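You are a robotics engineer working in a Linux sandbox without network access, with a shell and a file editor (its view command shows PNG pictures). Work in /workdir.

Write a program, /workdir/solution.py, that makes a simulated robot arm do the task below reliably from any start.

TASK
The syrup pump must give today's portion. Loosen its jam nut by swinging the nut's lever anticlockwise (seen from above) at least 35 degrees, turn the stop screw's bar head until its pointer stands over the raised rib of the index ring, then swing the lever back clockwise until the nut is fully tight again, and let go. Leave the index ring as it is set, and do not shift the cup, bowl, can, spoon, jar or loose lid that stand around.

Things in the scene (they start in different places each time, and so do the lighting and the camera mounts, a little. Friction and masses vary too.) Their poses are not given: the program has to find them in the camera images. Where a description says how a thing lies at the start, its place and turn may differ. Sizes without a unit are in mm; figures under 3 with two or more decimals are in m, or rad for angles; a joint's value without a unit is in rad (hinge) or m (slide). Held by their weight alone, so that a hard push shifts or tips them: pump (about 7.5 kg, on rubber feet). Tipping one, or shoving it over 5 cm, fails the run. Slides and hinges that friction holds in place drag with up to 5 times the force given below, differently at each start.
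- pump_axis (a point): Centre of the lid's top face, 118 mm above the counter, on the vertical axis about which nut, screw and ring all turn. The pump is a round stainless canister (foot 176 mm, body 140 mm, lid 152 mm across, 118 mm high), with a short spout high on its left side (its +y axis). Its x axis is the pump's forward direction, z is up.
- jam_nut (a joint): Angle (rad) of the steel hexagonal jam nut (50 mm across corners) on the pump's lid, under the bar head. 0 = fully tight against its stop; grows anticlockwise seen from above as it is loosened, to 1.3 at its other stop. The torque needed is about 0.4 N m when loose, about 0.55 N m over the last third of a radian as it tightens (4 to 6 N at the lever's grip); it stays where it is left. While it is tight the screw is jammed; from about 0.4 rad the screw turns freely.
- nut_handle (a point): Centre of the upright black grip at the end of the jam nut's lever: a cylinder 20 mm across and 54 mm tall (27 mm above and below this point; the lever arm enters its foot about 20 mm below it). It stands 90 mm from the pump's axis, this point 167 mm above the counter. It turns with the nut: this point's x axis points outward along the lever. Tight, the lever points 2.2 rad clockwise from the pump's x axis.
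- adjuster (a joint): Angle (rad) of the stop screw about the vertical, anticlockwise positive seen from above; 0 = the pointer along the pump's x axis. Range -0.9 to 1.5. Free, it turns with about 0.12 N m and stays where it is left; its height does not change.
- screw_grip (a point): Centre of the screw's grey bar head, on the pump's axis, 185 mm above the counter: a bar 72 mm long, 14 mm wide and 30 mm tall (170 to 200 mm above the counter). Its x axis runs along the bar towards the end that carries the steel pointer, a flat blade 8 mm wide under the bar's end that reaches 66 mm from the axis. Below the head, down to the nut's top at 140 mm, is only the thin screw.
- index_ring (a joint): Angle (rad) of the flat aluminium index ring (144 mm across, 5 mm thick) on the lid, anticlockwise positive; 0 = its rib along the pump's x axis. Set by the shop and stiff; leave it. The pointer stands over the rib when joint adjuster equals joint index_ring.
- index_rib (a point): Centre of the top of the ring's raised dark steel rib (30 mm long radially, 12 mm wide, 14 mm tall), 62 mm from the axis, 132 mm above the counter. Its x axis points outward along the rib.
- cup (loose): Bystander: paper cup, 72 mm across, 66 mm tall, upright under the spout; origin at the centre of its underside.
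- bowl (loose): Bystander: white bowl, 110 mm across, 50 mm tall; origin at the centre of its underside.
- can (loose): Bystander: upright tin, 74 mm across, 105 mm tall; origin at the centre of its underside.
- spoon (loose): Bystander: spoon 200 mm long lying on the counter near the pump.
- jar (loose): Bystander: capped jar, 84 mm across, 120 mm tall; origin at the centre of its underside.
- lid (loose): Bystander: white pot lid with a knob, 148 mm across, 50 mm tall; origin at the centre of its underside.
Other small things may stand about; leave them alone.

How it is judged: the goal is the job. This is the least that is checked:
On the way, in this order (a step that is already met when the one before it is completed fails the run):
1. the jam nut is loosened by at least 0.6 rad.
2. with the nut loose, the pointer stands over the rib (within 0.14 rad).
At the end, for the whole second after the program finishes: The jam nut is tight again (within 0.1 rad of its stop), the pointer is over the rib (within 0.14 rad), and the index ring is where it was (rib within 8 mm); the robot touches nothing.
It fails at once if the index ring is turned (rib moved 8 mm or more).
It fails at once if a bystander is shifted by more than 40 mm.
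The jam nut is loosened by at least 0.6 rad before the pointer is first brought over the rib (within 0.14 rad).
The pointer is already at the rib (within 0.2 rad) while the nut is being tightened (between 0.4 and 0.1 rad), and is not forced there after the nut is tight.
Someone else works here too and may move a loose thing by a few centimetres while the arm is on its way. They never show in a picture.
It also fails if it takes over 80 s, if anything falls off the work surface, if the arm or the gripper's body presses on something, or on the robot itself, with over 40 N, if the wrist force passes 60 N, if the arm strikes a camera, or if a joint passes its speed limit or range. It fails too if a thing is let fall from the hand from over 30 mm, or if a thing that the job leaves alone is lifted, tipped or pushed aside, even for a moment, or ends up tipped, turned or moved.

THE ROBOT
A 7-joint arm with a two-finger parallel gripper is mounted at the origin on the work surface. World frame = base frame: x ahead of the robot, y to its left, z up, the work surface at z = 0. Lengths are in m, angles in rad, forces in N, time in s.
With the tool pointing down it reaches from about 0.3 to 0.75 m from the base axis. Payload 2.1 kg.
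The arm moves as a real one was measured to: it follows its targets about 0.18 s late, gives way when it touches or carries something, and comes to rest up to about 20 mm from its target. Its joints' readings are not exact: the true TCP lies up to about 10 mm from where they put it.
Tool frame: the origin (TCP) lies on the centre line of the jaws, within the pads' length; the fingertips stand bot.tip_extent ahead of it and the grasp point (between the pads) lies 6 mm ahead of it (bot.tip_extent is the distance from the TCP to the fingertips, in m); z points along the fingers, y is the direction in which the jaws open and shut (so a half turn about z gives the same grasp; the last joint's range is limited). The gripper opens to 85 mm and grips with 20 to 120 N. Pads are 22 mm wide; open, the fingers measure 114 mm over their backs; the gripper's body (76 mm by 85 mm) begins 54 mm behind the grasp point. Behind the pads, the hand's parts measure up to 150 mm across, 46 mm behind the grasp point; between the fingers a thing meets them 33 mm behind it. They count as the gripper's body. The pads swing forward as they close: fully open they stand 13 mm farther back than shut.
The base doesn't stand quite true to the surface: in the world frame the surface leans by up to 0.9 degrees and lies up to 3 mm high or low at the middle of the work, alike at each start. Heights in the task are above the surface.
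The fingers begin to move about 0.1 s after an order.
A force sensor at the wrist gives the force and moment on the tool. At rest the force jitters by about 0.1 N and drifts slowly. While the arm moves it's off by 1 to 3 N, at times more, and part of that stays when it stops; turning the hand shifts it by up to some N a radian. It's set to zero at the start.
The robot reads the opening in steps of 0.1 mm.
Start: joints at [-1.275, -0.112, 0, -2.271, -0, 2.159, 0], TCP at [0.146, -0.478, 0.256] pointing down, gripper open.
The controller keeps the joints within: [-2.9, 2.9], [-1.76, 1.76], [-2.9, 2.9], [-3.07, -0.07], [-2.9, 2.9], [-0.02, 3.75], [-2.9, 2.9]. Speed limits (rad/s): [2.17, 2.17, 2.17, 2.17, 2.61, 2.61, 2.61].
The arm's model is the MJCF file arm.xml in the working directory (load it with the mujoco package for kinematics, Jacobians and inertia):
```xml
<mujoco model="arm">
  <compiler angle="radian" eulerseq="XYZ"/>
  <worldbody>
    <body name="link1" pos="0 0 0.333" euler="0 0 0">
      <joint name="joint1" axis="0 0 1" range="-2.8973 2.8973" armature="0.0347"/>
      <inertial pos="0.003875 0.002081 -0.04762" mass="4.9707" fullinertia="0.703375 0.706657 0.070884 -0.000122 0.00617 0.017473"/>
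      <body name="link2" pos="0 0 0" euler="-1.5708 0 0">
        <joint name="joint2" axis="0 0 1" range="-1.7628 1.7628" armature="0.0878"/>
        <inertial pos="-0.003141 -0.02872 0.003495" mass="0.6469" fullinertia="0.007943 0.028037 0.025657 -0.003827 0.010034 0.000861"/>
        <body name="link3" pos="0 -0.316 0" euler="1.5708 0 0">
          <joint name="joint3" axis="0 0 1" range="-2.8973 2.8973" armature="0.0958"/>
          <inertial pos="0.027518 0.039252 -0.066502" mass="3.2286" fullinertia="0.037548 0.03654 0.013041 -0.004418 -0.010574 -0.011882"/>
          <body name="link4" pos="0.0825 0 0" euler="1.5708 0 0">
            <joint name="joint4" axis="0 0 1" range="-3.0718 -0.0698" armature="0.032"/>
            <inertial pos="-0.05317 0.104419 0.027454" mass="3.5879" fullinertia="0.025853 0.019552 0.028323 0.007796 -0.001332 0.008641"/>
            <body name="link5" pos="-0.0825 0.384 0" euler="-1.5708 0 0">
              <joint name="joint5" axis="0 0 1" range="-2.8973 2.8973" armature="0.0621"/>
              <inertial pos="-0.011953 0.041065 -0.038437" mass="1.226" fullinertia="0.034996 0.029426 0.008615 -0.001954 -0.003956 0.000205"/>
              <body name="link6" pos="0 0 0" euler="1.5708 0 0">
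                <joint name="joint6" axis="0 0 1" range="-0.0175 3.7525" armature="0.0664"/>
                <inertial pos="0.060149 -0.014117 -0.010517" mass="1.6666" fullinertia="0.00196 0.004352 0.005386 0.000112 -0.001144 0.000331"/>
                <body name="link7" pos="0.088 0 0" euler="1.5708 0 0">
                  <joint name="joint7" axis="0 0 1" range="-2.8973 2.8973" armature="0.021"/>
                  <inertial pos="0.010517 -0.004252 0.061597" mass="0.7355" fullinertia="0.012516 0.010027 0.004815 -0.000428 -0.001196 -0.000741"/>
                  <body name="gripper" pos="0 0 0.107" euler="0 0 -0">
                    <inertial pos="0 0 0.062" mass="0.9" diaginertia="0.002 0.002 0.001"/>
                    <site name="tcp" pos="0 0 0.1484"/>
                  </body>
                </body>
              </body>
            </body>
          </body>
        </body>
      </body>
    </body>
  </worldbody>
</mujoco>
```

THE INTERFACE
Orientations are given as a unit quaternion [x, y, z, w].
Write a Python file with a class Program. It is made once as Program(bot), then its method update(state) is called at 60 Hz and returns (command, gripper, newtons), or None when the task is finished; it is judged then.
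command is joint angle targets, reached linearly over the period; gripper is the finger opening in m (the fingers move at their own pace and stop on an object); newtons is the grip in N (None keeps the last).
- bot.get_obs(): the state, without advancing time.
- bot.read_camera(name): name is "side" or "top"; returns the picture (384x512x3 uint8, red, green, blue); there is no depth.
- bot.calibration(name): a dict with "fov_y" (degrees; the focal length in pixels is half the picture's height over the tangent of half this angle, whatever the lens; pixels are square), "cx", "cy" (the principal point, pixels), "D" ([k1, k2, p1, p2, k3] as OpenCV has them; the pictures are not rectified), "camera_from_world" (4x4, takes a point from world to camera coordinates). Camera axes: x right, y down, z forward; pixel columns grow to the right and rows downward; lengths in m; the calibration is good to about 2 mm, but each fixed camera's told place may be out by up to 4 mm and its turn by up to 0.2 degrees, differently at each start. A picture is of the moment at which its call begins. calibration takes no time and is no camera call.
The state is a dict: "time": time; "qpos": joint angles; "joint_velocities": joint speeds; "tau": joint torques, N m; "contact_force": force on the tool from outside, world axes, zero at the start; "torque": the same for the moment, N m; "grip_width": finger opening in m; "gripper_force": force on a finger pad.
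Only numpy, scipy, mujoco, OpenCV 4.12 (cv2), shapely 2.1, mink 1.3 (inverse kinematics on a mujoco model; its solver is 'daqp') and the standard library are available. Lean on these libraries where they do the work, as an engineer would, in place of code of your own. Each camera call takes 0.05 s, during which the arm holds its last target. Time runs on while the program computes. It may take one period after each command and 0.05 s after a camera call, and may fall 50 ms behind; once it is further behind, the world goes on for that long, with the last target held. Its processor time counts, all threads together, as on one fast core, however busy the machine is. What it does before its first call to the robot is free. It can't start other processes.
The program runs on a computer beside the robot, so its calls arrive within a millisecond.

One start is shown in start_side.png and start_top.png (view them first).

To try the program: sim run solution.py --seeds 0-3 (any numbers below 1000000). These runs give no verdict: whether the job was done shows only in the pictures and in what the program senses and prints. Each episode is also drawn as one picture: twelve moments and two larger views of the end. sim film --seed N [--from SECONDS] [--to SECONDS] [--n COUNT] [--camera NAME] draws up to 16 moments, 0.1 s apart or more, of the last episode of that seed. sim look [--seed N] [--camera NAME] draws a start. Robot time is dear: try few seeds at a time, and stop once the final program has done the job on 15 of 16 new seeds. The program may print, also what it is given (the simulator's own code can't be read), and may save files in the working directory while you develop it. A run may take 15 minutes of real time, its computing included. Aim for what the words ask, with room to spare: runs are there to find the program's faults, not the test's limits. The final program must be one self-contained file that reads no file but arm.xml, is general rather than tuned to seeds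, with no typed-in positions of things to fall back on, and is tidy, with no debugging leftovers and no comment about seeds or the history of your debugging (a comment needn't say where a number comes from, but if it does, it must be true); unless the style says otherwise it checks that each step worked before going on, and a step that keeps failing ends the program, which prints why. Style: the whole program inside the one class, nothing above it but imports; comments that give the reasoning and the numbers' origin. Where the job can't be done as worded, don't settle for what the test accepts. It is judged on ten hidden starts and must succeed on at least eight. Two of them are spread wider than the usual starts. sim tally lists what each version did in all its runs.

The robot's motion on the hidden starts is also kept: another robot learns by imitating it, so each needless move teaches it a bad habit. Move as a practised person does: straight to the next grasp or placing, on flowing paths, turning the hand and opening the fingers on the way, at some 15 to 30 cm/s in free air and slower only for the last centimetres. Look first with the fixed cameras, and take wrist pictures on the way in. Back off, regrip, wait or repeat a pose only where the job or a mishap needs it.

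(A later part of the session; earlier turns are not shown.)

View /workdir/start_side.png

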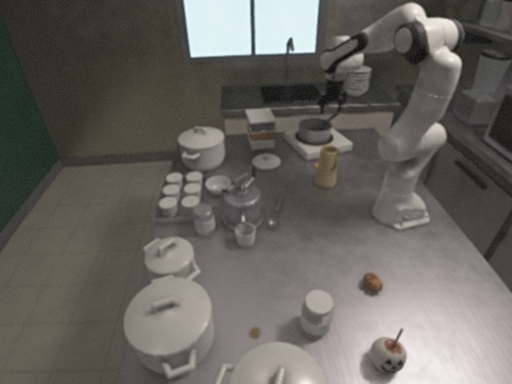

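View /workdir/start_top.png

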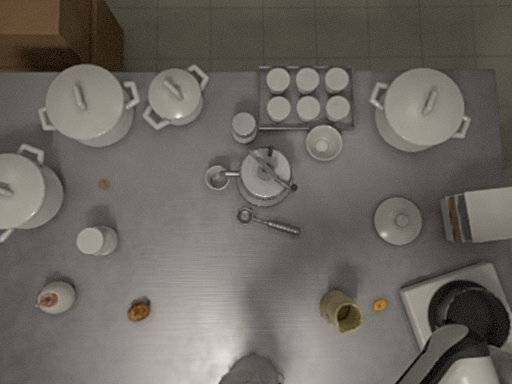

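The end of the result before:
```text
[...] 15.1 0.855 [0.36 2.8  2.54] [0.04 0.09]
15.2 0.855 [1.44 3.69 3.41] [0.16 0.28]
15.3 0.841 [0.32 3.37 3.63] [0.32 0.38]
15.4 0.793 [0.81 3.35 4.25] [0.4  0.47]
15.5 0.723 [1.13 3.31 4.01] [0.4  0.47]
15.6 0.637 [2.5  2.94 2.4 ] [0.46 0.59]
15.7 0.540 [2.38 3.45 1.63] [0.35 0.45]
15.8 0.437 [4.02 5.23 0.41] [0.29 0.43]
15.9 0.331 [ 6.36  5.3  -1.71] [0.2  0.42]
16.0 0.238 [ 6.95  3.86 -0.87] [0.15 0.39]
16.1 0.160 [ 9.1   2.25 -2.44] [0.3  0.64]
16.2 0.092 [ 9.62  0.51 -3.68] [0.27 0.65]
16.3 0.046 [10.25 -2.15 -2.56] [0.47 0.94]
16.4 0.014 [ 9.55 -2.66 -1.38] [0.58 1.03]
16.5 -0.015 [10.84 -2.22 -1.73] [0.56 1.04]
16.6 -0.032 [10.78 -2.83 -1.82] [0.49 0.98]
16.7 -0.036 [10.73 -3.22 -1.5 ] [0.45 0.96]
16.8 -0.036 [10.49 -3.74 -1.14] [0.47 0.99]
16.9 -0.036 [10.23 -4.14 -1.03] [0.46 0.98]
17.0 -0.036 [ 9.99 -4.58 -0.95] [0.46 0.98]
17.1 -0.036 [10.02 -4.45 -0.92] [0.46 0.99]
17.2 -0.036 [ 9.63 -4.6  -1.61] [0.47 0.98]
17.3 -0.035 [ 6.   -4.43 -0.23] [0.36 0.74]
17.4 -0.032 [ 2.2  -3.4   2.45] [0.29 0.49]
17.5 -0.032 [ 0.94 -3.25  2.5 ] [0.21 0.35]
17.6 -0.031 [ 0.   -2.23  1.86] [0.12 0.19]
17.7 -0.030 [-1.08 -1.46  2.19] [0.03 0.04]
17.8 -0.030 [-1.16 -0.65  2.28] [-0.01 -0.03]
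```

```bash
cd /workdir; cat > head.txt <<'E'
from collections import deque

import cv2
import mink
import mujoco
import numpy as np
from scipy import interpolate, ndimage, optimize
from scipy.spatial.transform import Rotation


class Program:
    """Loosen the pump's jam nut, set the pointer over the rib, tighten the nut again.

    The pump is found in the fixed cameras' pictures before the arm hides it. The rest is done by
    feel: jaws shut on the freed bar square it to the hand, so the hand's yaw is the pointer's angle.

    A hand pose is [x, y, z, yaw, lean]: the grasp point, the heading of the tool's x axis, and how
    far the fingers lean from straight down towards that heading. Each step is a generator that
    yields one command per control period.
    """

    class Failure(Exception):
        """A step did not work; the message says why."""

    # From the task's description.
    DT = 1 / 60
    GRASP_AHEAD = 0.006
    RING_Z, RING_R = 0.123, 0.072
    RIB_Z, RIB_R = 0.130, 0.062  # 2 mm below the rib's top, as its sides show too
    GRIP_R, GRIP_WIDTH = 0.090, 0.020
    BAR_WIDTH = 0.014
    TIGHT = -2.2
    BAR_RANGE = (-0.9, 1.5)
    UP = np.array([0.0, 0.0, 1.0])

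    # 49 degrees: still well over the 35 asked if the grip sits off the middle of the pads.
    SWING = 0.85
    # Leaning along the lever lays the pads aslant across the upright grip. They then catch it over
    # about 34 mm in place of 22, which covers the errors of camera and arm together.
    LEAN = 0.35
    # The grip's top (194 mm) stays well short of the palm, 33 mm behind the grasp point.
    GRIP_Z = 0.177
    # The fingertips, 19 mm lower, stay 9 mm above the bar's underside and so off the screw.
    BAR_Z = 0.198
    # Leaves 20 mm or more on each side of grip and bar.
    OPEN = 0.060

    # Rounded from a fit to a logged run, in which each joint trailed its target by
    # LAG * speed + INERTIA * acceleration + FRICTION (rad).
    LAG = np.array([0.16, 0.175, 0.18, 0.2, 0.16, 0.175, 0.18])
    INERTIA = np.array([0.016, 0.025, 0.016, 0.02, 0.01, 0.014, 0.009])
    FRICTION = np.array([0.01, 0.02, 0.0, 0.015, 0.017, 0.017, 0.022])

    def __init__(self, bot):
        self.bot = bot
        model = mujoco.MjModel.from_xml_path("arm.xml")
        self.sensed, self.ik = mink.Configuration(model), mink.Configuration(model)
        self.hand_task = mink.FrameTask("tcp", "site", position_cost=1.0, orientation_cost=0.5)
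        # Joint 3 is held at zero: six joints are enough, and the elbow then can't wander.
        self.elbow_task = mink.PostureTask(model, cost=[0, 0, 1.0, 0, 0, 0, 0])
        self.elbow_task.set_target(np.zeros(7))
        speeds = {f"joint{i + 1}": 1.8 if i < 4 else 2.2 for i in range(7)}  # 85 % of the limits
        self.limits = [mink.ConfigurationLimit(model, min_distance_from_limits=0.05),
                       mink.VelocityLimit(model, speeds)]
        self.pictures = {}
        self.wrench, self.wrench_zero = np.zeros(6), np.zeros(6)
        self.sense(bot.get_obs())
        self.ik.update(self.state["qpos"])
        self.joints, self.speeds = self.ik.q, np.zeros(7)
        self.pose = np.r_[self.position, self.heading(0.0), 0.0]
        self.opening, self.newtons = self.OPEN, 40.0
        self.steps = self.job()

    def update(self, state):
        self.sense(state)
        try:
            return next(self.steps, None)
        except self.Failure as failure:
            print(f"Stopped: {failure}")
            return None

    # ------------------------------------------------------------------ the job

    def job(self):
        self.look()
        yield from self.loosen()
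        loose = self.pose
        yield from self.set_pointer()
        yield from self.tighten(loose)
        yield from self.withdraw()

    def loosen(self):
        """Take the lever's grip, jaws along its path, and swing it anticlockwise."""
        def grip():
            place = self.axis + self.GRIP_R * self.radial(self.lever) + self.GRIP_Z * self.UP
            return np.r_[place, self.lever, -self.LEAN]

        nudge = yield from self.take("lever's grip", grip, self.GRIP_WIDTH, self.SWING, 40.0, look_again=True)
        # From here on the lever is reckoned in the arm's own readings, so that their error cancels
        # when it is swung back. Closing jaws can only have nudged it away from its stop.
        self.pivot = (self.position - self.GRIP_R * self.radial(self.lever)) * [1, 1, 0]
        self.lever -= nudge / self.GRIP_R
        start = self.nut_angle(self.pose)
        for share in self.pace(0.85):
            yield self.swing_to(start + share * (self.SWING - start))
        yield from self.hold(0.1)
        if self.nut_angle(self.position) < 0.72 or not self.holds(self.GRIP_WIDTH):
            yield from self.release()
            raise self.Failure("the lever did not swing far enough to free the screw")
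        yield from self.release()

    def set_pointer(self):
        """Take the bar head from above and turn it until the pointer is over the rib."""
        turn = self.rib - self.bar
        # 80 N on 22 mm pads squares the bar with 1.7 N m, three times its greatest drag.
        yield from self.take("bar head", lambda: np.r_[self.axis + self.BAR_Z * self.UP, self.bar, 0.0],
                             self.BAR_WIDTH, turn, 80.0)
        start = self.pose[3]
        for share in self.pace(abs(turn) / 1.3):
            yield self.command(np.r_[self.pose[:3] + self.give(), start + share * turn, 0.0])
        # The screw's drag holds the wrist back a little; make that up.
        for tick in range(60):
            short = start + turn - self.heading(start + turn)
            if tick > 6 and abs(short) < 0.012:
                break
            yield self.command(self.pose + np.r_[self.give(), 4.0 * self.DT * short * (tick > 6), 0.0])
        done = abs(short) < 0.05 and self.holds(self.BAR_WIDTH)
        yield from self.release()
        if not done:
            raise self.Failure("the bar head did not turn to the rib")

    def tighten(self, loose):
        """Take the grip where it was left and swing it back until the stop is felt.

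        The pump turns on its feet at little more than the nut's own drag, so the last centimetre is
        slow and ends at the first rise in torque, or 2 mm past where the lever stood at the start."""
        yield from self.take("lever's grip", lambda: loose, self.GRIP_WIDTH, -self.SWING, 40.0)
        angle, rate, drag = self.nut_angle(self.pose), 0.0, deque(maxlen=15)
        while angle > -0.15:
            rate = min(rate + 3.0 * self.DT, 1.0, 0.17 + 4.0 * max(angle - 0.10, 0.0))
            angle -= rate * self.DT
            yield self.swing_to(angle)
            reached, torque = self.nut_angle(self.position), self.nut_torque()
            if reached > 0.04 or not drag:
                drag.append(torque)
            elif torque > np.mean(drag) + 0.3 or reached < -0.022:
                break
        done = reached < 0.05 and self.holds(self.GRIP_WIDTH)
        yield from self.release()
        if not done:
            raise self.Failure("the lever did not come back to its stop")

    def withdraw(self):
        """Lift the hand off the pump, out along the lever, which also clears the top camera's view."""
        away = 0.07 * self.UP + 0.04 * self.radial(self.lever)
        yield from self.travel(0.03 * self.UP, -0.3 * away, self.pose + np.r_[away, 0, 0], guard=np.inf)
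        yield from self.hold(0.15)

    # ------------------------------------------------------------------ handling

    def take(self, name, aim, width, turn, newtons, look_again=False):
        """Reach for the pose that aim() gives and grasp a thing of that width, which is then to be
        turned by `turn`. Returns how far the closing jaws nudged the thing."""
        lift = 0.0
        for _ in range(3):
            goal = self.best_grasp(aim() + np.r_[lift * self.UP, 0, 0], turn)
            way = goal[:3] - self.pose[:3]
            # Over the pump, rise first to clear bar and grip; from afar, set off straight towards it.
            depart = 0.08 * self.UP if np.linalg.norm(way) < 0.25 else way * [0.45, 0.45, 0]
            arrive = -0.09 * self.attitude(goal).as_matrix()[:, 2]
            arrived = yield from self.travel(depart, arrive, goal)
            if arrived:
                nudge = yield from self.grasp(newtons, width)
                if self.holds(width):
                    return nudge
            # Shut on air, the hand was too high; stopped or held wide open, too low.
            lift += -0.008 if self.state["grip_width"] < width else 0.008
            print(f"Missed the {name}, jaws at {self.state['grip_width'] * 1000:.1f} mm")
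            yield from self.release()
            yield from self.withdraw()
            if look_again:
                self.look()
        raise self.Failure(f"could not take the {name} in three tries")

    def grasp(self, newtons, width):
        """Shut the jaws, letting the thing between them centre the hand. Returns how far the thing
        was nudged: the gap left at the first touch, less what the hand itself gave."""
        self.opening, self.newtons = 0.0, newtons
        yield from self.hold(0.15)  # the fingers are still under way
        self.tare()
        widths, touch = deque(maxlen=5), None
        for _ in range(90):
            widths.append(self.state["grip_width"])
            if touch is None and self.state["gripper_force"] > 1.0:
                touch = self.position, (widths[-1] - width) / 2
            if len(widths) == widths.maxlen and np.ptp(widths) < 0.0004:
                break
            yield self.command(self.pose + np.r_[2 * self.give(), 0, 0], stiff=touch is None)
        self.relax()
        if touch is None:
            return 0.0
        return max(0.0, touch[1] - abs((self.position - touch[0]) @ self.rotation[:, 1]))

    def holds(self, width):
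        """Whether the jaws are shut on a thing of this width; the pads give by 1 to 2 mm."""
        return -0.005 < self.state["grip_width"] - width < 0.002

    def release(self):
        """Open the jaws far enough to leave; they open the rest of the way as the hand rises."""
        self.relax()
        self.opening = self.OPEN
        for _ in range(60):
            if self.state["grip_width"] > 0.028:
                break
            yield self.command(self.pose)

    def nut_angle(self, place):
        """The nut's angle from tight when the hand holds the grip at this place."""
        x, y = place[:2] - self.pivot[:2]
        return self.nearest(np.arctan2(y, x) - self.lever, 0.0)

    def nut_torque(self):
        """Anticlockwise torque on the hand about the pump's axis. A push on one fingertip showed
        that the sensor gives its moment about a point 0.3 m behind the grasp point."""
        arm = self.position - 0.3 * self.rotation[:, 2] - self.pivot
        return self.wrench[5] + np.cross(arm, self.wrench[:3])[2]

    def swing_to(self, angle):
        """One period on the lever's arc: the angle is imposed, radius and height give way."""
        place = self.pose[:3] + self.give()
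        radius = (place - self.pivot) @ self.radial(self.lever + self.nut_angle(self.pose))
        return self.command(np.r_[self.pivot + radius * self.radial(self.lever + angle) + place[2] * self.UP,
                                  self.pose[3] + angle - self.nut_angle(self.pose), self.pose[4]])

    def give(self):
        """This period's step along the outside force: 2 mm/s per N above the sensor's 2.5 N of error."""
        force = self.wrench[:3]
        return self.DT * 0.002 * force * max(0.0, 1 - 2.5 / max(np.linalg.norm(force), 1e-9))

    # ------------------------------------------------------------------ moving

    def best_grasp(self, pose, turn):
        """Of a grasp and its half-turned twins, the one that turns the last joint least and still
        leaves it room (0.25 rad to spare) to turn the hand by `turn` afterwards."""
        yaw = self.nearest(pose[3], np.arctan2(pose[1], pose[0]), np.pi)
        goal = np.r_[pose[:3], yaw, pose[4] * np.cos(yaw - pose[3])]
        arm = mink.Configuration(self.ik.model, self.ik.q)
        for share in (0.25, 0.5, 0.75, 1, 1):
            self.solve(arm, self.pose + share * (goal - self.pose), 1.0)

        def cost(half):
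            wrist = arm.q[6] - half * np.pi
            return max(abs(wrist), abs(wrist - turn), 2.65), abs(wrist - self.ik.q[6])

        half = min((-1, 0, 1), key=cost)
        return np.r_[goal[:3], goal[3] + half * np.pi, goal[4] * (-1) ** half]

    def pace(self, cruise):
        """Share of a move done at each period: even speed for `cruise` seconds, with smooth ramps."""
        speed = np.convolve(np.ones(int(cruise / self.DT) + 1), np.hanning(round(0.45 / self.DT)))
        return np.cumsum(speed) / speed.sum()

    def travel(self, depart, arrive, goal, guard=16.0):
        """One Bezier curve to the goal, with these handles at its ends, turning the hand on the way.
        Returns False if it met a force above `guard`, which is less than slides the pump."""
        share = np.linspace(0, 1, 200)
        handles = [self.pose[:3], self.pose[:3] + depart, goal[:3] + arrive, goal[:3]]
        points = interpolate.BPoly(np.array(handles)[:, None], [0, 1])(share)
        turned = interpolate.BPoly(np.array([[0], [0.15], [0.95], [1]]), [0, 1])(share)
        path = np.c_[points, self.pose[3:] + np.outer(turned, goal[3:] - self.pose[3:])]
        # 28 cm/s, less over the last centimetres or where the hand would turn faster than 1.9 rad/s.
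        step = np.diff(path, axis=0)
        speed = np.interp(np.linalg.norm(points[1:] - goal[:3], axis=1), [0.01, 0.06], [0.12, 0.28])
        seconds = np.linalg.norm([np.linalg.norm(step[:, :3], axis=1) / speed, step[:, 3] / 1.9], 4, axis=0)
        times = np.r_[0, np.cumsum(seconds)]
        self.tare()
        for pose in interpolate.CubicSpline(times, path)(times[-1] * self.pace(times[-1])):
            if np.linalg.norm(self.wrench[:3]) > guard:
                return False
            # The sensor's zero drifts as the hand turns; a bump builds up much faster.
            self.tare(self.DT)
            yield self.command(pose)
        return True

    def hold(self, seconds):
        for _ in range(round(seconds / self.DT)):
            yield self.command(self.pose)

    def relax(self):
        """Make the place where the hand is its target, so that it stops pressing."""
        self.pose = np.r_[self.position, self.heading(self.pose[3]), self.pose[4]]
        self.joints, self.speeds = self.state["qpos"].copy(), np.zeros(7)
        self.ik.update(self.joints)

    def command(self, pose, stiff=True):
        """One period's command. The joints' path is smoothed (critically damped, 30 rad/s), and the
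        targets lead it by what the arm would trail. Feedback takes out most of what is left."""
        self.pose = pose
        self.solve(self.ik, pose, self.DT)
        acceleration = 30.0 ** 2 * (self.ik.q - self.joints) - 2 * 30.0 * self.speeds
        acceleration /= (1 + 30.0 * self.DT) ** 2  # implicit step, which stays stable
        self.speeds = self.speeds + self.DT * acceleration
        self.joints = self.joints + self.DT * self.speeds
        target = (self.joints + self.LAG * self.speeds + self.INERTIA * acceleration
                  + self.FRICTION * np.tanh(self.speeds / 0.04))
        if stiff:
            target += (1.5 * (self.joints - self.state["qpos"])
                       + 0.08 * (self.speeds - self.state["joint_velocities"]))
        return target, self.opening, self.newtons

    def solve(self, arm, pose, period):
        """One step of inverse kinematics towards the hand pose."""
        rotation = self.attitude(pose).as_matrix()
        tcp = pose[:3] - self.GRASP_AHEAD * rotation[:, 2]
        self.hand_task.set_target(mink.SE3.from_rotation_and_translation(mink.SO3.from_matrix(rotation), tcp))
        velocity = mink.solve_ik(arm, [self.hand_task, self.elbow_task], period, "daqp",
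                                 damping=1e-6, limits=self.limits)
        arm.integrate_inplace(velocity, period)

    def sense(self, state):
        self.state = state
        self.sensed.update(state["qpos"])
        tcp = self.sensed.get_transform_frame_to_world("tcp", "site")
        self.rotation = tcp.rotation().as_matrix()
        self.position = tcp.translation() + self.GRASP_AHEAD * self.rotation[:, 2]
        self.wrench += 0.4 * (np.r_[state["contact_force"], state["torque"]] - self.wrench_zero - self.wrench)

    def tare(self, share=1.0):
        self.wrench_zero += share * self.wrench
        self.wrench *= 1 - share

    def heading(self, near):
        """The hand's measured yaw, taken from the jaws' direction, which leaning leaves level."""
        return self.nearest(np.arctan2(self.rotation[1, 1], self.rotation[0, 1]) + np.pi / 2, near)

    @staticmethod
    def attitude(pose):
        return Rotation.from_euler("ZYX", [pose[3], -pose[4], np.pi])

    @staticmethod
    def nearest(angle, near, period=2 * np.pi):
        return angle + period * np.round((near - angle) / period)

    # ------------------------------------------------------------------ seeing

    def look(self):
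        """Find the pump's axis and the world angles of its lever, rib and pointer."""
        for _ in range(3):
            self.photograph("top", 3)
            self.photograph("side", 1)
            quality, axis, lever, rib = max(map(self.fit_pump, self.circles()), key=lambda fit: fit[0])
            if quality > 0.33:  # in sample pictures the pump scored over 0.5, all else under 0.3
                break
        else:
            raise self.Failure("the pump was not found in the pictures")
        # The screw's range is under half a turn, which tells the bar's ends apart. Angles at the rib
        # are left out: its edges would outscore the pointer's, and were the pointer that near it,
        # the jaws would still close on the bar and square it.
        forward = lever - self.TIGHT
        rib = self.nearest(rib, forward)
        angles = forward + np.arange(*self.BAR_RANGE, 0.02)
        angles = angles[np.abs(angles - rib) > 0.4]
        self.axis, self.lever, self.rib = np.r_[axis, 0.0], lever, rib
        self.bar = angles[self.bar_score(axis, angles).argmax()]

E
python - <<'E'
s=open('per.py').read()
open('solution.py','w').write(open('head.txt').read()+s[s.index('#<<')+4:s.index('#>>')])
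w=open('wrap.txt').read().replace("trim=s.trim.copy(),f=s.force.copy()","M=s.nut_torque() if hasattr(s,'pivot') else 0,th=s.nut_angle(s.position) if hasattr(s,'pivot') else 0,f=s.wrench[:3].copy(),jr=s.joints.copy()")
w=w.replace("super().photograph(c,n);","super().photograph(c,n); s.lever0=None;").replace("    def update(s,st):","    def look(s):\n        super().look();s.est={n:getattr(s,n) for n in('axis','lever','rib','bar')}\n    def update(s,st):").replace("est={n:getattr(s,n,None) for n in('axis','lever','rib','bar')}","est=s.est,lever2=s.lever").replace(",d['est'])",")")
open('wrap.txt','w').write(w)
p=open('plot.py').read().replace("i-10","i-4").replace("""'tr',H@l['trim'][:3]*1e3,f"{l['trim'][5]:.2f} f\"""","""f"th{l['th']:6.3f} M{l['M']:5.2f} f\"""").replace("[-16:]:16","[-20:]:20")
open('plot.py','w').write(p)
E
cat solution.py wrap.txt > dev.py; sim run dev.py --seeds 1; python plot.py 1 6; python endchk.py 1
```

View /workdir/z.png

```text
seed 1: ran (16.05 s, 0.2 s of it while the program computed)
  peaks (forces smoothed over 0.04 s; joint_speed as a share of its limit): {'wrist_N': 13.5, 'joint_speed': 0.7}
  printed:
    log 1
seed 1 drawn, picture: /workdir/pics/film_17_1.png
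1 run
 0.00 loosen/take/travel   r 740 a-0.439 z 249 yaw-1.275 ey 0.000 e [0.0 0.0 0.0] th 0.000 M 0.00 f [0.0 0.0 0.0] mz 0.00 w85.4 0
 0.50 loosen/take/travel   r 740 a-0.439 z 249 yaw-1.275 ey-0.000 e [-0.1  0.0  0.1] th 0.000 M 0.00 f [-0.2  0.0  0.4] mz-0.00 w85.4 0
 0.60 loosen/take/travel   r 739 a-0.439 z 248 yaw-1.274 ey-0.001 e [-1.1  1.7  1.3] th 0.000 M 0.00 f [-0.1 -0.4  0.3] mz-0.00 w73.2 0
 0.70 loosen/take/travel   r 731 a-0.438 z 246 yaw-1.274 ey-0.004 e [-3.6  3.9  2.9] th 0.000 M 0.00 f [ 1.4 -2.4 -1.1] mz-0.00 w60.5 0
 0.80 loosen/take/travel   r 702 a-0.433 z 245 yaw-1.282 ey-0.003 e [-1.1 -1.5  4.1] th 0.000 M 0.00 f [ 1.6 -1.6 -0.9] mz-0.01 w60.0 0
 0.90 loosen/take/travel   r 664 a-0.432 z 246 yaw-1.289 ey-0.005 e [ 6.0 -8.6  3.6] th 0.000 M 0.00 f [-1.4  1.6 -0.5] mz 0.02 w60.0 0
 1.00 loosen/take/travel   r 640 a-0.431 z 248 yaw-1.304 ey-0.000 e [ 5.0 -4.5  1.7] th 0.000 M 0.00 f [-0.7  1.6  1.0] mz 0.01 w60.0 0
 1.10 loosen/take/travel   r 618 a-0.431 z 247 yaw-1.321 ey 0.005 e [2.2 1.2 2.8] th 0.000 M 0.00 f [ 0.1 -2.7  0.8] mz 0.00 w60.0 0
 1.20 loosen/take/travel   r 588 a-0.423 z 245 yaw-1.334 ey 0.004 e [ 2.1 -2.1  5.0] th 0.000 M 0.00 f [ 0.6 -1.3 -1.4] mz-0.01 w60.0 0
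 1.30 loosen/take/travel   r 556 a-0.416 z 245 yaw-1.345 ey 0.001 e [ 4.0 -6.0  4.6] th 0.000 M 0.00 f [-0.7  1.8  0.8] mz-0.00 w60.0 0
 1.40 loosen/take/travel   r 531 a-0.416 z 247 yaw-1.362 ey 0.003 e [ 3.8 -2.0  2.5] th 0.000 M 0.00 f [-0.7  1.4  0.4] mz 0.01 w60.0 0
 1.50 loosen/take/travel   r 506 a-0.411 z 248 yaw-1.382 ey 0.006 e [2.1 0.0 1.7] th 0.000 M 0.00 f [ 0.3 -0.4  0.1] mz 0.00 w60.0 0
 1.60 loosen/take/travel   r 475 a-0.404 z 247 yaw-1.396 ey 0.004 e [ 4.5 -2.5  2.4] th 0.000 M 0.00 f [-1.7 -0.1 -1.4] mz-0.01 w60.0 0
 1.70 loosen/take/travel   r 447 a-0.397 z 247 yaw-1.414 ey 0.004 e [ 4.7 -2.8  2.1] th 0.000 M 0.00 f [-0.6 -0.3 -0.4] mz-0.02 w60.0 0
 1.80 loosen/take/travel   r 421 a-0.393 z 246 yaw-1.435 ey 0.006 e [3.9 0.1 2.5] th 0.000 M 0.00 f [-0.6 -1.3  0.9] mz 0.01 w60.0 0
 1.90 loosen/take/travel   r 394 a-0.384 z 245 yaw-1.455 ey 0.006 e [3.5 0.4 2.9] th 0.000 M 0.00 f [-0.1 -0.5  1.8] mz 0.00 w60.0 0
 2.00 loosen/take/travel   r 364 a-0.371 z 246 yaw-1.474 ey 0.005 e [ 4.4 -1.9  2.0] th 0.000 M 0.00 f [-0.3  0.5 -0.4] mz-0.01 w60.0 0
 2.10 loosen/take/travel   r 337 a-0.357 z 245 yaw-1.496 ey 0.005 e [ 3.3 -1.8  1.1] th 0.000 M 0.00 f [-0.2  0.5 -0.3] mz-0.01 w60.0 0
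 2.20 loosen/take/travel   r 311 a-0.341 z 244 yaw-1.520 ey 0.007 e [ 1.9 -1.4  1.0] th 0.000 M 0.00 f [-0.2  0.8 -1.2] mz-0.01 w60.0 0
 2.30 loosen/take/travel   r 283 a-0.328 z 242 yaw-1.542 ey 0.005 e [ 3.1 -1.1  1.0] th 0.000 M 0.00 f [0.3 1.2 0.3] mz-0.01 w60.0 0
 2.40 loosen/take/travel   r 255 a-0.305 z 240 yaw-1.565 ey 0.006 e [ 3.4 -1.9  0.8] th 0.000 M 0.00 f [0.6 0.4 1.1] mz-0.01 w60.0 0
 2.50 loosen/take/travel   r 228 a-0.282 z 237 yaw-1.589 ey 0.006 e [ 2.9 -1.3  1.0] th 0.000 M 0.00 f [ 0.6  0.4 -0.2] mz-0.01 w60.0 0
 2.60 loosen/take/travel   r 202 a-0.253 z 232 yaw-1.615 ey 0.006 e [ 2.3 -0.9  1.2] th 0.000 M 0.00 f [-0.1 -0.8 -0.2] mz-0.01 w60.0 0
 2.70 loosen/take/travel   r 175 a-0.215 z 228 yaw-1.640 ey 0.006 e [ 3.1 -1.1  1.0] th 0.000 M 0.00 f [ 1.5 -0.1  1.1] mz-0.03 w60.0 0
 2.80 loosen/take/travel   r 149 a-0.171 z 221 yaw-1.665 ey 0.005 e [ 3.4 -0.5  1.1] th 0.000 M 0.00 f [ 0.7 -0.8  1.6] mz-0.01 w60.0 0
 2.90 loosen/take/travel   r 124 a-0.108 z 211 yaw-1.691 ey 0.007 e [ 3.0 -0.7  1.4] th 0.000 M 0.00 f [ 0.2 -0.7  0.1] mz-0.03 w60.0 0
 3.00 loosen/take/travel   r 104 a-0.049 z 198 yaw-1.709 ey 0.006 e [ 5.0 -1.1  3.8] th 0.000 M 0.00 f [-0.2 -0.8 -1.0] mz-0.04 w60.0 0
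 3.10 loosen/take/travel   r  95 a-0.018 z 186 yaw-1.718 ey 0.004 e [ 3.0 -0.1  4.9] th 0.000 M 0.00 f [-0.1 -0.4 -2.1] mz 0.00 w60.0 0
 3.20 loosen/take/travel   r  92 a-0.005 z 179 yaw-1.728 ey 0.009 e [0.6 0.2 3.7] th 0.000 M 0.00 f [ 0.6  0.2 -1.3] mz-0.05 w60.0 0
 3.30 loosen/take/travel   r  90 a-0.023 z 173 yaw-1.722 ey 0.000 e [0.8 2.0 4.6] th 0.000 M 0.00 f [ 0.3 -0.3 -1.3] mz 0.02 w60.0 0
 3.40 osen/take/grasp/hold r  88 a-0.018 z 172 yaw-1.722 ey 0.000 e [1.8 1.6 5.2] th 0.000 M 0.00 f [ 0.3 -0.6 -1.0] mz 0.00 w60.0 0
 3.50 osen/take/grasp/hold r  90 a-0.006 z 173 yaw-1.725 ey 0.003 e [0.4 0.6 3.6] th 0.000 M 0.00 f [ 0.5 -0.4 -0.5] mz-0.01 w60.0 0
 3.55 loosen/take/grasp    r  90 a-0.003 z 174 yaw-1.725 ey 0.004 e [0.1 0.3 2.8] th 0.000 M 0.00 f [0.0 0.0 0.0] mz-0.02 w54.1 0
 3.60 loosen/take/grasp    r  90 a-0.002 z 174 yaw-1.725 ey 0.004 e [0.2 0.2 2.7] th 0.000 M 0.00 f [-0.4  0.3 -0.1] mz-0.02 w46.8 0
 3.70 loosen/take/grasp    r  90 a 0.018 z 175 yaw-1.727 ey 0.005 e [-0.2 -1.7  1.9] th 0.000 M 0.00 f [-1.9  6.7 -4.7] mz-0.88 w31.9 5
 3.80 loosen/take/grasp    r  91 a 0.088 z 175 yaw-1.731 ey 0.009 e [-0.8 -6.5  0.7] th 0.000 M 0.00 f [0.1 6.4 2.9] mz 0.20 w19.0 41
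 3.87 loosen               r  91 a 0.094 z 175 yaw-1.731 ey 0.009 e [-1.4 -5.0 -0.1] th-0.000 M-0.03 f [ 3.4 -2.0  7.9] mz 0.48 w19.0 41
 3.90 loosen               r  91 a 0.096 z 176 yaw-1.730 ey 0.009 e [-1.2 -5.0  0.3] th 0.002 M-0.01 f [ 3.6 -2.3  5.9] mz 0.39 w19.0 40
 4.00 loosen               r  91 a 0.092 z 175 yaw-1.728 ey-0.001 e [-0.2  0.2  0.6] th-0.002 M 0.20 f [-1.8  1.6 -1.1] mz 0.08 w19.0 44
 4.10 loosen               r  91 a 0.114 z 175 yaw-1.715 ey 0.002 e [-0.1 -0.2  0.5] th 0.020 M-0.12 f [-0.0 -2.6  2.9] mz 0.36 w19.0 44
 4.20 loosen               r  92 a 0.130 z 175 yaw-1.659 ey 0.002 e [-0.2  3.4  0.7] th 0.037 M-0.42 f [ 0.2 -0.5  0.0] mz-0.50 w19.0 41
 4.30 loosen               r  93 a 0.227 z 175 yaw-1.562 ey-0.005 e [-0.6  2.5  0.9] th 0.136 M-0.18 f [ 0.0  0.1 -1.2] mz-0.08 w19.0 42
 4.40 loosen               r  94 a 0.348 z 175 yaw-1.450 ey-0.019 e [-0.9  0.1  1.0] th 0.261 M-0.05 f [-0.5 -2.8  4.8] mz 0.60 w19.0 42
 4.50 loosen               r  94 a 0.411 z 175 yaw-1.361 ey-0.010 e [-0.8  3.0  1.2] th 0.327 M-0.23 f [-0.4 -2.5  0.2] mz 0.13 w19.0 42
 4.60 loosen               r  95 a 0.495 z 175 yaw-1.260 ey-0.012 e [-0.6  3.9  1.3] th 0.414 M-0.11 f [ 3.7 -1.3 -0.6] mz 0.10 w19.0 41
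 4.70 loosen               r  96 a 0.589 z 175 yaw-1.163 ey-0.012 e [-0.4  3.9  1.3] th 0.513 M-0.08 f [ 3.6 -1.9 -0.8] mz 0.33 w19.0 41
 4.80 loosen               r  96 a 0.685 z 175 yaw-1.060 ey-0.017 e [0.1 3.5 1.2] th 0.615 M-0.09 f [ 2.5 -3.4  1.3] mz 0.58 w19.0 41
 4.90 loosen               r  96 a 0.770 z 175 yaw-0.964 ey-0.018 e [0.6 4.0 1.2] th 0.705 M-0.01 f [ 2.7 -3.4  0.1] mz 0.62 w19.0 41
 5.00 loosen               r  97 a 0.843 z 175 yaw-0.887 ey-0.025 e [0.9 3.2 1.3] th 0.783 M-0.05 f [ 2.1 -4.5  2.3] mz 0.85 w19.0 41
 5.10 loosen               r  97 a 0.868 z 175 yaw-0.864 ey-0.020 e [1.2 3.3 1.5] th 0.810 M 0.22 f [ 0.8 -3.8  2.4] mz 0.87 w19.0 41
 5.17 loosen/hold          r  97 a 0.867 z 175 yaw-0.864 ey-0.017 e [1.2 3.7 1.7] th 0.809 M 0.29 f [-0.8 -2.6  1.5] mz 0.75 w19.0 41
 5.20 loosen/hold          r  97 a 0.867 z 175 yaw-0.864 ey-0.017 e [1.2 3.7 1.7] th 0.809 M 0.31 f [-1.0 -2.3  1.5] mz 0.72 w19.0 41
 5.27 loosen/release       r  97 a 0.866 z 175 yaw-0.864 ey-0.016 e [1.1 3.8 1.7] th 0.808 M 0.36 f [-1.4 -2.0  1.3] mz 0.72 w19.0 41
 5.30 loosen/release       r  97 a 0.866 z 175 yaw-0.864 ey-0.016 e [1.1 3.8 1.7] th 0.808 M 0.36 f [-1.4 -2.0  1.3] mz 0.73 w19.0 41
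 5.40 loosen/release       r  97 a 0.865 z 175 yaw-0.862 ey-0.002 e [0.1 0.1 0.3] th 0.807 M 0.40 f [-0.3  0.7  1.1] mz 0.01 w22.5 0
 5.45 _pointer/take/travel r  97 a 0.863 z 174 yaw-0.863 ey-0.002 e [0.0 0.4 0.9] th 0.804 M 0.00 f [0.0 0.0 0.0] mz 0.03 w29.8 0
 5.50 _pointer/take/travel r  97 a 0.862 z 174 yaw-0.863 ey-0.002 e [0.1 0.5 1.3] th 0.803 M 0.01 f [-0.0  0.3  0.0] mz 0.00 w37.3 0
 5.60 _pointer/take/travel r  96 a 0.865 z 174 yaw-0.862 ey-0.000 e [0.6 0.2 1.9] th 0.806 M 0.10 f [-0.2  0.8  0.2] mz-0.00 w52.1 0
 5.70 _pointer/take/travel r  97 a 0.872 z 176 yaw-0.846 ey 0.011 e [-0.4 -0.5  5.5] th 0.814 M-0.13 f [-0.2 -0.3 -2.8] mz-0.02 w60.0 0
 5.80 _pointer/take/travel r  98 a 0.881 z 197 yaw-0.739 ey 0.001 e [-3.9 -0.9 -0.1] th 0.824 M 0.07 f [ 1.2  0.5 -3.9] mz 0.00 w60.0 0
 5.90 _pointer/take/travel r  90 a 0.914 z 232 yaw-0.558 ey-0.013 e [ -3.0  -3.6 -17.0] th 0.855 M 0.11 f [1.0 0.8 2.3] mz 0.01 w60.0 0
 6.00 _pointer/take/travel r  76 a 0.955 z 245 yaw-0.362 ey-0.025 e [  0.7  -7.9 -17.6] th 0.887 M 0.12 f [-1.0  1.4  4.8] mz 0.01 w60.0 0
 6.10 _pointer/take/travel r  62 a 0.865 z 236 yaw-0.181 ey-0.019 e [ 6.9 -5.4  1.1] th 0.770 M 0.26 f [-1.2  2.9  1.2] mz 0.02 w60.0 0
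 6.20 _pointer/take/travel r  64 a 0.929 z 233 yaw 0.006 ey-0.018 e [-4.8 -0.6 11.7] th 0.846 M 0.29 f [ 1.1  2.2 -2.3] mz 0.07 w60.0 0
 6.30 _pointer/take/travel r  54 a 0.931 z 246 yaw 0.189 ey-0.012 e [-4.0 -0.1  3.3] th 0.830 M 0.21 f [2.5 1.2 0.1] mz 0.04 w60.0 0
 6.40 _pointer/take/travel r  38 a 0.980 z 256 yaw 0.384 ey-0.019 e [-2.9 -5.1 -4.0] th 0.839 M 0.26 f [0.5 4.6 2.3] mz 0.05 w60.0 0
 6.50 _pointer/take/travel r  27 a 1.014 z 252 yaw 0.573 ey-0.019 e [-3.3 -5.6 -0.2] th 0.808 M 0.15 f [1.5 3.4 1.1] mz 0.05 w60.0 0
 6.60 _pointer/take/travel r  20 a 0.843 z 242 yaw 0.760 ey-0.018 e [ 0.4 -1.9  6.2] th 0.466 M 0.09 f [-0.1  3.7 -0.2] mz 0.06 w60.0 0
 6.70 _pointer/take/travel r  15 a 1.113 z 235 yaw 0.945 ey-0.017 e [-3.1  3.1  5.5] th 0.679 M 0.03 f [-1.2  0.9  1.6] mz 0.07 w60.0 0
 6.80 _pointer/take/travel r   2 a 3.586 z 223 yaw 1.115 ey-0.027 e [-3.5 -5.7  4.1] th-1.834 M 0.06 f [1.7 4.8 0.7] mz 0.11 w60.0 0
 6.90 _pointer/take/travel r   6 a 4.174 z 204 yaw 1.194 ey-0.028 e [-2.2 -6.3  8.4] th-1.815 M 0.07 f [ 1.9  3.7 -0.3] mz 0.11 w60.0 0
 7.00 _pointer/take/travel r   3 a 4.762 z 191 yaw 1.191 ey 0.000 e [ 0.8 -3.0 11.5] th-1.593 M-0.01 f [1.3 3.0 3.1] mz 0.03 w60.0 0
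 7.10 _pointer/take/travel r   0 a 4.469 z 191 yaw 1.202 ey-0.005 e [-0.0 -0.5  7.4] th-1.628 M 0.01 f [0.9 1.6 0.1] mz 0.07 w60.0 0
 7.18 nter/take/grasp/hold r   0 a 3.117 z 192 yaw 1.202 ey-0.004 e [-0.3 -0.1  6.0] th-1.655 M 0.00 f [ 1.0  1.9 -0.2] mz 0.07 w60.0 0
 7.20 nter/take/grasp/hold r   0 a 2.964 z 192 yaw 1.202 ey-0.004 e [-0.4 -0.0  5.7] th-1.659 M 0.01 f [ 1.0  2.0 -0.4] mz 0.07 w60.0 0
 7.30 nter/take/grasp/hold r   1 a 2.319 z 195 yaw 1.202 ey-0.004 e [-0.7  0.5  3.1] th-1.695 M 0.01 f [ 0.3  1.4 -0.3] mz 0.07 w58.6 0
 7.33 t_pointer/take/grasp r   1 a 2.247 z 196 yaw 1.202 ey-0.004 e [-0.8  0.7  2.3] th-1.707 M 0.00 f [0.0 0.0 0.0] mz 0.07 w54.1 0
 7.40 t_pointer/take/grasp r   1 a 2.178 z 196 yaw 1.202 ey-0.004 e [-0.9  0.9  1.6] th-1.720 M 0.01 f [-0.1 -2.4  2.2] mz 0.09 w44.4 3
 7.50 t_pointer/take/grasp r   5 a 1.531 z 198 yaw 1.199 ey-0.000 e [-0.9  4.8 -0.0] th-1.628 M 0.08 f [ 0.8 -9.8 -1.8] mz 0.16 w29.4 6
 7.60 t_pointer/take/grasp r  12 a 1.407 z 199 yaw 1.192 ey 0.007 e [-0.5  9.7 -0.5] th 1.137 M 0.14 f [ 1.7 -6.1  2.8] mz 0.25 w14.7 38
 7.68 set_pointer          r  12 a 1.425 z 199 yaw 1.192 ey 0.007 e [-0.4  8.0 -0.7] th 1.206 M 0.07 f [-0.3 -1.0  6.0] mz 0.12 w13.1 75
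 7.70 set_pointer          r  12 a 1.423 z 199 yaw 1.192 ey 0.007 e [-0.3  7.9 -0.7] th 1.198 M 0.07 f [-0.1 -1.3  4.9] mz 0.13 w13.1 75
 7.80 set_pointer          r  12 a 1.348 z 199 yaw 1.191 ey 0.001 e [0.9 0.1 0.3] th 0.992 M 0.12 f [ 2.9 -4.9 -2.5] mz 0.19 w12.8 79
 7.90 set_pointer          r  13 a 1.388 z 199 yaw 1.186 ey-0.010 e [0.6 0.7 0.4] th 1.157 M 0.15 f [-1.7  5.7  6.1] mz 0.25 w12.8 83
 8.00 set_pointer          r  13 a 1.386 z 199 yaw 1.120 ey-0.008 e [0.4 1.0 1.0] th 1.128 M 0.20 f [-1.1  0.8  0.1] mz 0.28 w12.8 79
 8.10 set_pointer          r  13 a 1.375 z 199 yaw 0.995 ey 0.005 e [0.3 1.2 1.2] th 1.100 M 0.18 f [ 2.0 -3.1 -2.5] mz 0.23 w12.7 79
 8.20 set_pointer          r  13 a 1.372 z 199 yaw 0.862 ey 0.011 e [0.2 1.4 1.1] th 1.111 M 0.18 f [ 2.6 -4.0 -1.2] mz 0.24 w12.7 79
 8.30 set_pointer          r  14 a 1.368 z 199 yaw 0.738 ey 0.008 e [0.2 1.4 0.9] th 1.120 M 0.19 f [ 1.6 -2.4  0.8] mz 0.26 w12.7 79
 8.40 set_pointer          r  14 a 1.355 z 199 yaw 0.610 ey 0.009 e [0.2 1.5 0.9] th 1.097 M 0.18 f [ 2.9 -4.2 -0.1] mz 0.23 w12.7 79
 8.50 set_pointer          r  14 a 1.344 z 199 yaw 0.483 ey 0.010 e [0.2 1.5 0.9] th 1.087 M 0.18 f [ 3.8 -4.3 -1.3] mz 0.24 w12.7 79
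 8.60 set_pointer          r  15 a 1.336 z 199 yaw 0.376 ey 0.018 e [0.3 1.5 0.8] th 1.084 M 0.15 f [ 1.5 -2.8  0.7] mz 0.20 w12.7 79
 8.70 set_pointer          r  15 a 1.331 z 199 yaw 0.338 ey 0.011 e [0.4 1.4 0.8] th 1.075 M 0.13 f [ 1.5 -3.5  0.9] mz 0.20 w12.7 79
 8.80 set_pointer          r  15 a 1.331 z 199 yaw 0.338 ey 0.004 e [0.5 1.2 0.9] th 1.074 M 0.16 f [ 1.4 -3.6  1.0] mz 0.23 w12.7 79
 8.90 set_pointer/release  r  15 a 1.330 z 199 yaw 0.338 ey 0.004 e [0.6 0.9 0.9] th 1.074 M 0.15 f [ 1.4 -3.5  0.8] mz 0.21 w12.7 79
 9.00 set_pointer/release  r  15 a 1.315 z 199 yaw 0.339 ey-0.001 e [0.1 0.2 0.1] th 1.042 M 0.13 f [ 2.0 -2.7  1.1] mz 0.21 w12.7 78
 9.10 set_pointer/release  r  14 a 1.359 z 198 yaw 0.338 ey 0.000 e [ 0.2 -0.8  0.5] th 1.112 M-0.00 f [ 2.0 -0.2  1.5] mz 0.06 w25.9 0
 9.12 tighten/take/travel  r  14 a 1.369 z 198 yaw 0.338 ey-0.000 e [ 0.2 -0.9  0.6] th 1.130 M 0.00 f [0.0 0.0 0.0] mz 0.06 w28.5 0
 9.20 tighten/take/travel  r  14 a 1.367 z 198 yaw 0.338 ey-0.000 e [ 0.3 -0.9  0.8] th 1.125 M-0.01 f [ 0.0 -0.7 -0.7] mz 0.06 w40.9 0
 9.30 tighten/take/travel  r  14 a 1.369 z 198 yaw 0.338 ey-0.004 e [ 0.3 -1.0  2.3] th 1.129 M-0.00 f [-0.0 -0.6 -0.8] mz 0.05 w55.7 0
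 9.40 tighten/take/travel  r  16 a 1.446 z 205 yaw 0.316 ey-0.010 e [-1.8 -1.4  5.3] th 1.356 M 0.03 f [-1.3 -0.1 -4.6] mz 0.11 w60.0 0
 9.50 tighten/take/travel  r  19 a 1.337 z 234 yaw 0.215 ey-0.010 e [-0.8 -4.0 -5.2] th 1.192 M 0.09 f [-0.7  2.0 -3.6] mz 0.14 w60.0 0
 9.60 tighten/take/travel  r  31 a 0.900 z 263 yaw 0.019 ey 0.020 e [  5.4   0.1 -19.1] th 0.696 M 0.06 f [-1.4  2.5  6.2] mz 0.04 w60.0 0
 9.70 tighten/take/travel  r  54 a 0.893 z 255 yaw-0.160 ey 0.020 e [-0.7  4.2 -5.2] th 0.786 M-0.09 f [ 2.5 -2.1  4.0] mz 0.05 w60.0 0
 9.80 tighten/take/travel  r  71 a 0.831 z 234 yaw-0.337 ey 0.016 e [-0.1  6.6 15.0] th 0.746 M-0.21 f [ 3.2 -3.0 -1.9] mz 0.08 w60.0 0
 9.90 tighten/take/travel  r  84 a 0.894 z 232 yaw-0.517 ey 0.016 e [-0.4 -0.2  9.5] th 0.829 M-0.08 f [ 2.4 -0.6 -2.8] mz-0.01 w60.0 0
10.00 tighten/take/travel  r  98 a 0.882 z 231 yaw-0.689 ey 0.017 e [-2.0 -0.3 -4.2] th 0.827 M 0.20 f [2.9 1.5 1.6] mz-0.05 w60.0 0
10.10 tighten/take/travel  r 108 a 0.804 z 207 yaw-0.826 ey 0.035 e [-5.3  7.2 -0.4] th 0.748 M-0.31 f [ 5.6 -1.7  1.2] mz-0.03 w60.0 0
10.20 tighten/take/travel  r 106 a 0.804 z 173 yaw-0.855 ey 0.014 e [-5.0  6.7 18.2] th 0.747 M-0.51 f [ 4.6 -2.7 -2.2] mz 0.10 w60.0 0
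10.30 tighten/take/travel  r  92 a 0.851 z 161 yaw-0.857 ey-0.002 e [ 6.4  1.4 19.9] th 0.789 M-0.21 f [ 1.9 -1.1 -4.9] mz 0.06 w60.0 0
10.40 tighten/take/travel  r  92 a 0.935 z 170 yaw-0.860 ey-0.003 e [ 5.5 -6.3  6.6] th 0.879 M 0.09 f [ 0.4  1.1 -1.2] mz-0.09 w60.0 0
10.50 hten/take/grasp/hold r  98 a 0.898 z 176 yaw-0.870 ey 0.006 e [-0.8 -3.1 -0.3] th 0.843 M-0.14 f [ 1.6 -0.5  0.6] mz 0.02 w60.0 0
10.60 hten/take/grasp/hold r 100 a 0.859 z 174 yaw-0.874 ey 0.010 e [-3.4  0.6  1.3] th 0.803 M-0.34 f [ 2.7 -1.8 -1.3] mz 0.06 w60.0 0
10.65 tighten/take/grasp   r  99 a 0.860 z 173 yaw-0.871 ey 0.007 e [-2.2  0.6  2.1] th 0.803 M 0.00 f [0.0 0.0 0.0] mz 0.03 w54.1 0
10.70 tighten/take/grasp   r  98 a 0.870 z 173 yaw-0.868 ey 0.004 e [-0.6 -0.3  2.4] th 0.812 M-0.02 f [-0.7  0.0  0.6] mz 0.01 w46.8 0
10.80 tighten/take/grasp   r  96 a 0.884 z 173 yaw-0.865 ey 0.001 e [ 1.3 -1.6  2.4] th 0.826 M 0.16 f [-1.8  1.1  0.7] mz-0.01 w31.8 0
10.90 tighten/take/grasp   r  96 a 0.873 z 173 yaw-0.866 ey 0.002 e [ 0.6 -0.7  2.3] th 0.816 M 0.00 f [-3.1  0.0  1.9] mz-0.20 w19.0 40
10.95 tighten              r  96 a 0.875 z 173 yaw-0.866 ey 0.002 e [ 0.7 -0.8  2.3] th 0.817 M 0.10 f [-2.6  0.7  1.5] mz 0.08 w19.0 40
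11.00 tighten              r  96 a 0.875 z 173 yaw-0.866 ey 0.002 e [ 0.5 -0.8  2.4] th 0.817 M 0.05 f [-1.8  0.2  1.6] mz 0.05 w19.0 40
11.10 tighten              r  96 a 0.875 z 173 yaw-0.871 ey-0.012 e [-0.2 -1.5  0.0] th 0.817 M 0.15 f [-2.1  0.1  3.1] mz 0.22 w19.0 40
11.20 tighten              r  96 a 0.847 z 173 yaw-0.927 ey-0.004 e [-0.5 -3.1  0.2] th 0.787 M 0.61 f [-2.8  0.6  3.4] mz 0.55 w19.0 40
11.30 tighten              r  96 a 0.761 z 173 yaw-1.010 ey 0.001 e [-1.0 -1.9  0.6] th 0.696 M 0.53 f [-4.0  2.1  2.4] mz 0.14 w19.0 40
11.40 tighten              r  96 a 0.667 z 173 yaw-1.118 ey 0.010 e [-1.6 -1.7  1.0] th 0.595 M 0.44 f [-2.5  2.0  2.5] mz 0.04 w19.0 40
11.50 tighten              r  95 a 0.577 z 173 yaw-1.218 ey 0.010 e [-1.9 -2.2  1.2] th 0.500 M 0.18 f [-0.4  1.3  1.7] mz 0.01 w19.0 40
11.60 tighten              r  94 a 0.498 z 173 yaw-1.314 ey 0.006 e [-2.0 -3.7  1.3] th 0.416 M 0.05 f [-0.3 -0.2  4.0] mz 0.14 w19.0 41
11.70 tighten              r  94 a 0.408 z 173 yaw-1.415 ey 0.008 e [-1.9 -4.1  1.5] th 0.322 M-0.05 f [ 0.4 -0.5  2.8] mz 0.06 w19.0 41
11.80 tighten              r  93 a 0.319 z 173 yaw-1.498 ey 0.017 e [-1.7 -2.5  1.6] th 0.230 M 0.01 f [-0.1  2.1  0.7] mz-0.49 w19.0 41
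11.90 tighten              r  92 a 0.295 z 173 yaw-1.536 ey 0.006 e [-1.6 -4.6  1.5] th 0.205 M 0.08 f [1.4 2.1 1.4] mz-0.18 w19.0 41
12.00 tighten              r  92 a 0.279 z 173 yaw-1.564 ey 0.001 e [-1.5 -6.1  1.5] th 0.189 M 0.39 f [2.9 2.2 1.7] mz 0.02 w19.0 41
12.10 tighten              r  92 a 0.250 z 173 yaw-1.587 ey 0.003 e [-1.3 -5.3  1.6] th 0.159 M 0.38 f [ 0.1  3.3 -1.3] mz-0.29 w19.0 40
12.20 tighten              r  92 a 0.234 z 173 yaw-1.603 ey 0.002 e [-1.2 -5.4  1.5] th 0.143 M 0.29 f [ 0.1  3.5 -1.2] mz-0.33 w19.0 40
12.30 tighten              r  92 a 0.225 z 173 yaw-1.619 ey 0.001 e [-1.2 -6.0  1.4] th 0.133 M 0.39 f [ 0.3  3.4 -0.2] mz-0.21 w19.0 40
12.40 tighten              r  92 a 0.207 z 173 yaw-1.637 ey 0.002 e [-1.2 -5.9  1.3] th 0.114 M 0.39 f [ 0.3  3.9 -0.8] mz-0.33 w19.0 40
12.50 tighten              r  91 a 0.191 z 173 yaw-1.654 ey 0.002 e [-1.0 -6.0  1.3] th 0.098 M 0.32 f [ 0.4  3.6 -0.4] mz-0.33 w19.0 40
12.60 tighten              r  91 a 0.177 z 173 yaw-1.671 ey 0.002 e [-1.0 -6.2  1.2] th 0.084 M 0.41 f [-0.2  4.1 -0.4] mz-0.33 w19.0 40
12.70 tighten              r  91 a 0.163 z 173 yaw-1.687 ey 0.001 e [-0.9 -6.4  1.2] th 0.069 M 0.40 f [0.1 4.0 0.1] mz-0.32 w19.0 40
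12.80 tighten              r  91 a 0.148 z 173 yaw-1.704 ey 0.002 e [-0.8 -6.5  1.1] th 0.054 M 0.41 f [ 0.9  4.1 -0.5] mz-0.34 w19.0 40
12.90 tighten              r  91 a 0.132 z 173 yaw-1.722 ey 0.002 e [-0.8 -6.6  1.1] th 0.038 M 0.60 f [-0.2  5.2 -1.0] mz-0.37 w19.0 40
13.00 tighten              r  90 a 0.119 z 173 yaw-1.738 ey 0.001 e [-0.7 -7.0  1.0] th 0.024 M 0.59 f [ 0.7  5.0 -0.3] mz-0.32 w19.0 40
13.10 tighten              r  90 a 0.103 z 173 yaw-1.755 ey 0.001 e [-0.6 -7.0  0.9] th 0.008 M 0.50 f [ 0.0  4.7 -0.7] mz-0.37 w19.0 40
13.20 tighten              r  90 a 0.088 z 173 yaw-1.772 ey 0.001 e [-0.5 -7.2  0.9] th-0.007 M 0.53 f [-0.2  4.9 -0.4] mz-0.37 w19.0 40
13.25 tighten/release      r  90 a 0.084 z 173 yaw-1.780 ey 0.001 e [-0.5 -7.5  0.8] th-0.012 M 0.80 f [-0.6  6.7 -1.6] mz-0.46 w19.0 40
13.30 tighten/release      r  90 a 0.085 z 173 yaw-1.788 ey 0.001 e [-0.4 -8.3  0.8] th-0.011 M 0.95 f [-0.3  7.0 -0.9] mz-0.31 w19.0 40
13.40 tighten/release      r  89 a 0.078 z 173 yaw-1.784 ey 0.003 e [0.4 0.6 0.8] th-0.018 M-0.05 f [0.4 0.9 0.5] mz-0.03 w24.9 0
13.43 withdraw/travel      r  89 a 0.069 z 172 yaw-1.782 ey 0.001 e [0.4 1.4 1.9] th-0.028 M 0.00 f [0.0 0.0 0.0] mz 0.03 w29.8 0
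13.50 withdraw/travel      r  90 a 0.078 z 170 yaw-1.784 ey 0.004 e [-0.4  0.5  3.7] th-0.018 M-0.22 f [ 0.4 -1.4 -0.4] mz-0.00 w39.7 0
13.60 withdraw/travel      r  90 a 0.098 z 170 yaw-1.786 ey 0.005 e [-0.1 -1.3  4.2] th 0.003 M-0.17 f [ 0.5 -1.0 -0.1] mz-0.00 w54.6 0
13.70 withdraw/travel      r  89 a 0.099 z 176 yaw-1.780 ey-0.000 e [ 1.8 -1.1  5.9] th 0.002 M-0.16 f [ 0.2 -1.2 -3.4] mz 0.04 w60.0 0
13.80 withdraw/travel      r  94 a 0.137 z 203 yaw-1.777 ey-0.003 e [ 4.6 -5.1 -2.3] th 0.046 M 0.06 f [-0.9  0.0 -2.2] mz-0.01 w60.0 0
13.90 withdraw/travel      r 111 a 0.105 z 236 yaw-1.789 ey 0.008 e [ -0.7  -4.2 -18.1] th 0.028 M 0.27 f [-0.6  1.3  4.0] mz-0.05 w60.0 0
14.00 withdraw/travel      r 130 a 0.070 z 243 yaw-1.788 ey 0.008 e [ -9.8  -2.3 -13.2] th 0.004 M-0.32 f [ 3.3 -1.3  3.8] mz-0.06 w60.0 0
14.10 withdraw/travel      r 130 a 0.057 z 237 yaw-1.774 ey-0.006 e [-3.8 -0.0  1.5] th-0.009 M-0.10 f [ 1.5 -0.5 -0.7] mz 0.02 w60.0 0
14.20 withdraw/travel      r 126 a 0.063 z 240 yaw-1.767 ey-0.014 e [ 3.1 -0.3  2.5] th-0.005 M-0.01 f [-1.4 -0.3 -0.1] mz 0.01 w60.0 0
14.30 withdraw/hold        r 130 a 0.076 z 246 yaw-1.776 ey-0.004 e [ 0.4 -2.3 -2.7] th 0.010 M-0.15 f [ 0.3 -0.6  2.0] mz 0.00 w60.0 0
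14.40 withdraw/hold        r 130 a 0.054 z 243 yaw-1.777 ey-0.003 e [-0.7  0.4  0.5] th-0.012 M-0.22 f [ 0.5 -1.0  1.1] mz-0.01 w60.0 0
14.45                      r 130 a 0.045 z 241 yaw-1.776 ey-0.005 e [-0.2  1.7  2.7] th-0.021 M-0.35 f [-0.4 -1.7 -0.7] mz 0.02 w60.0 0
cpu 0.00011133977105575306 0.001631170000000015
1 q 0.25 axis shift mm [-0.5  0.6] lever 4.140 rib -0.100 bar-rib -0.10
```

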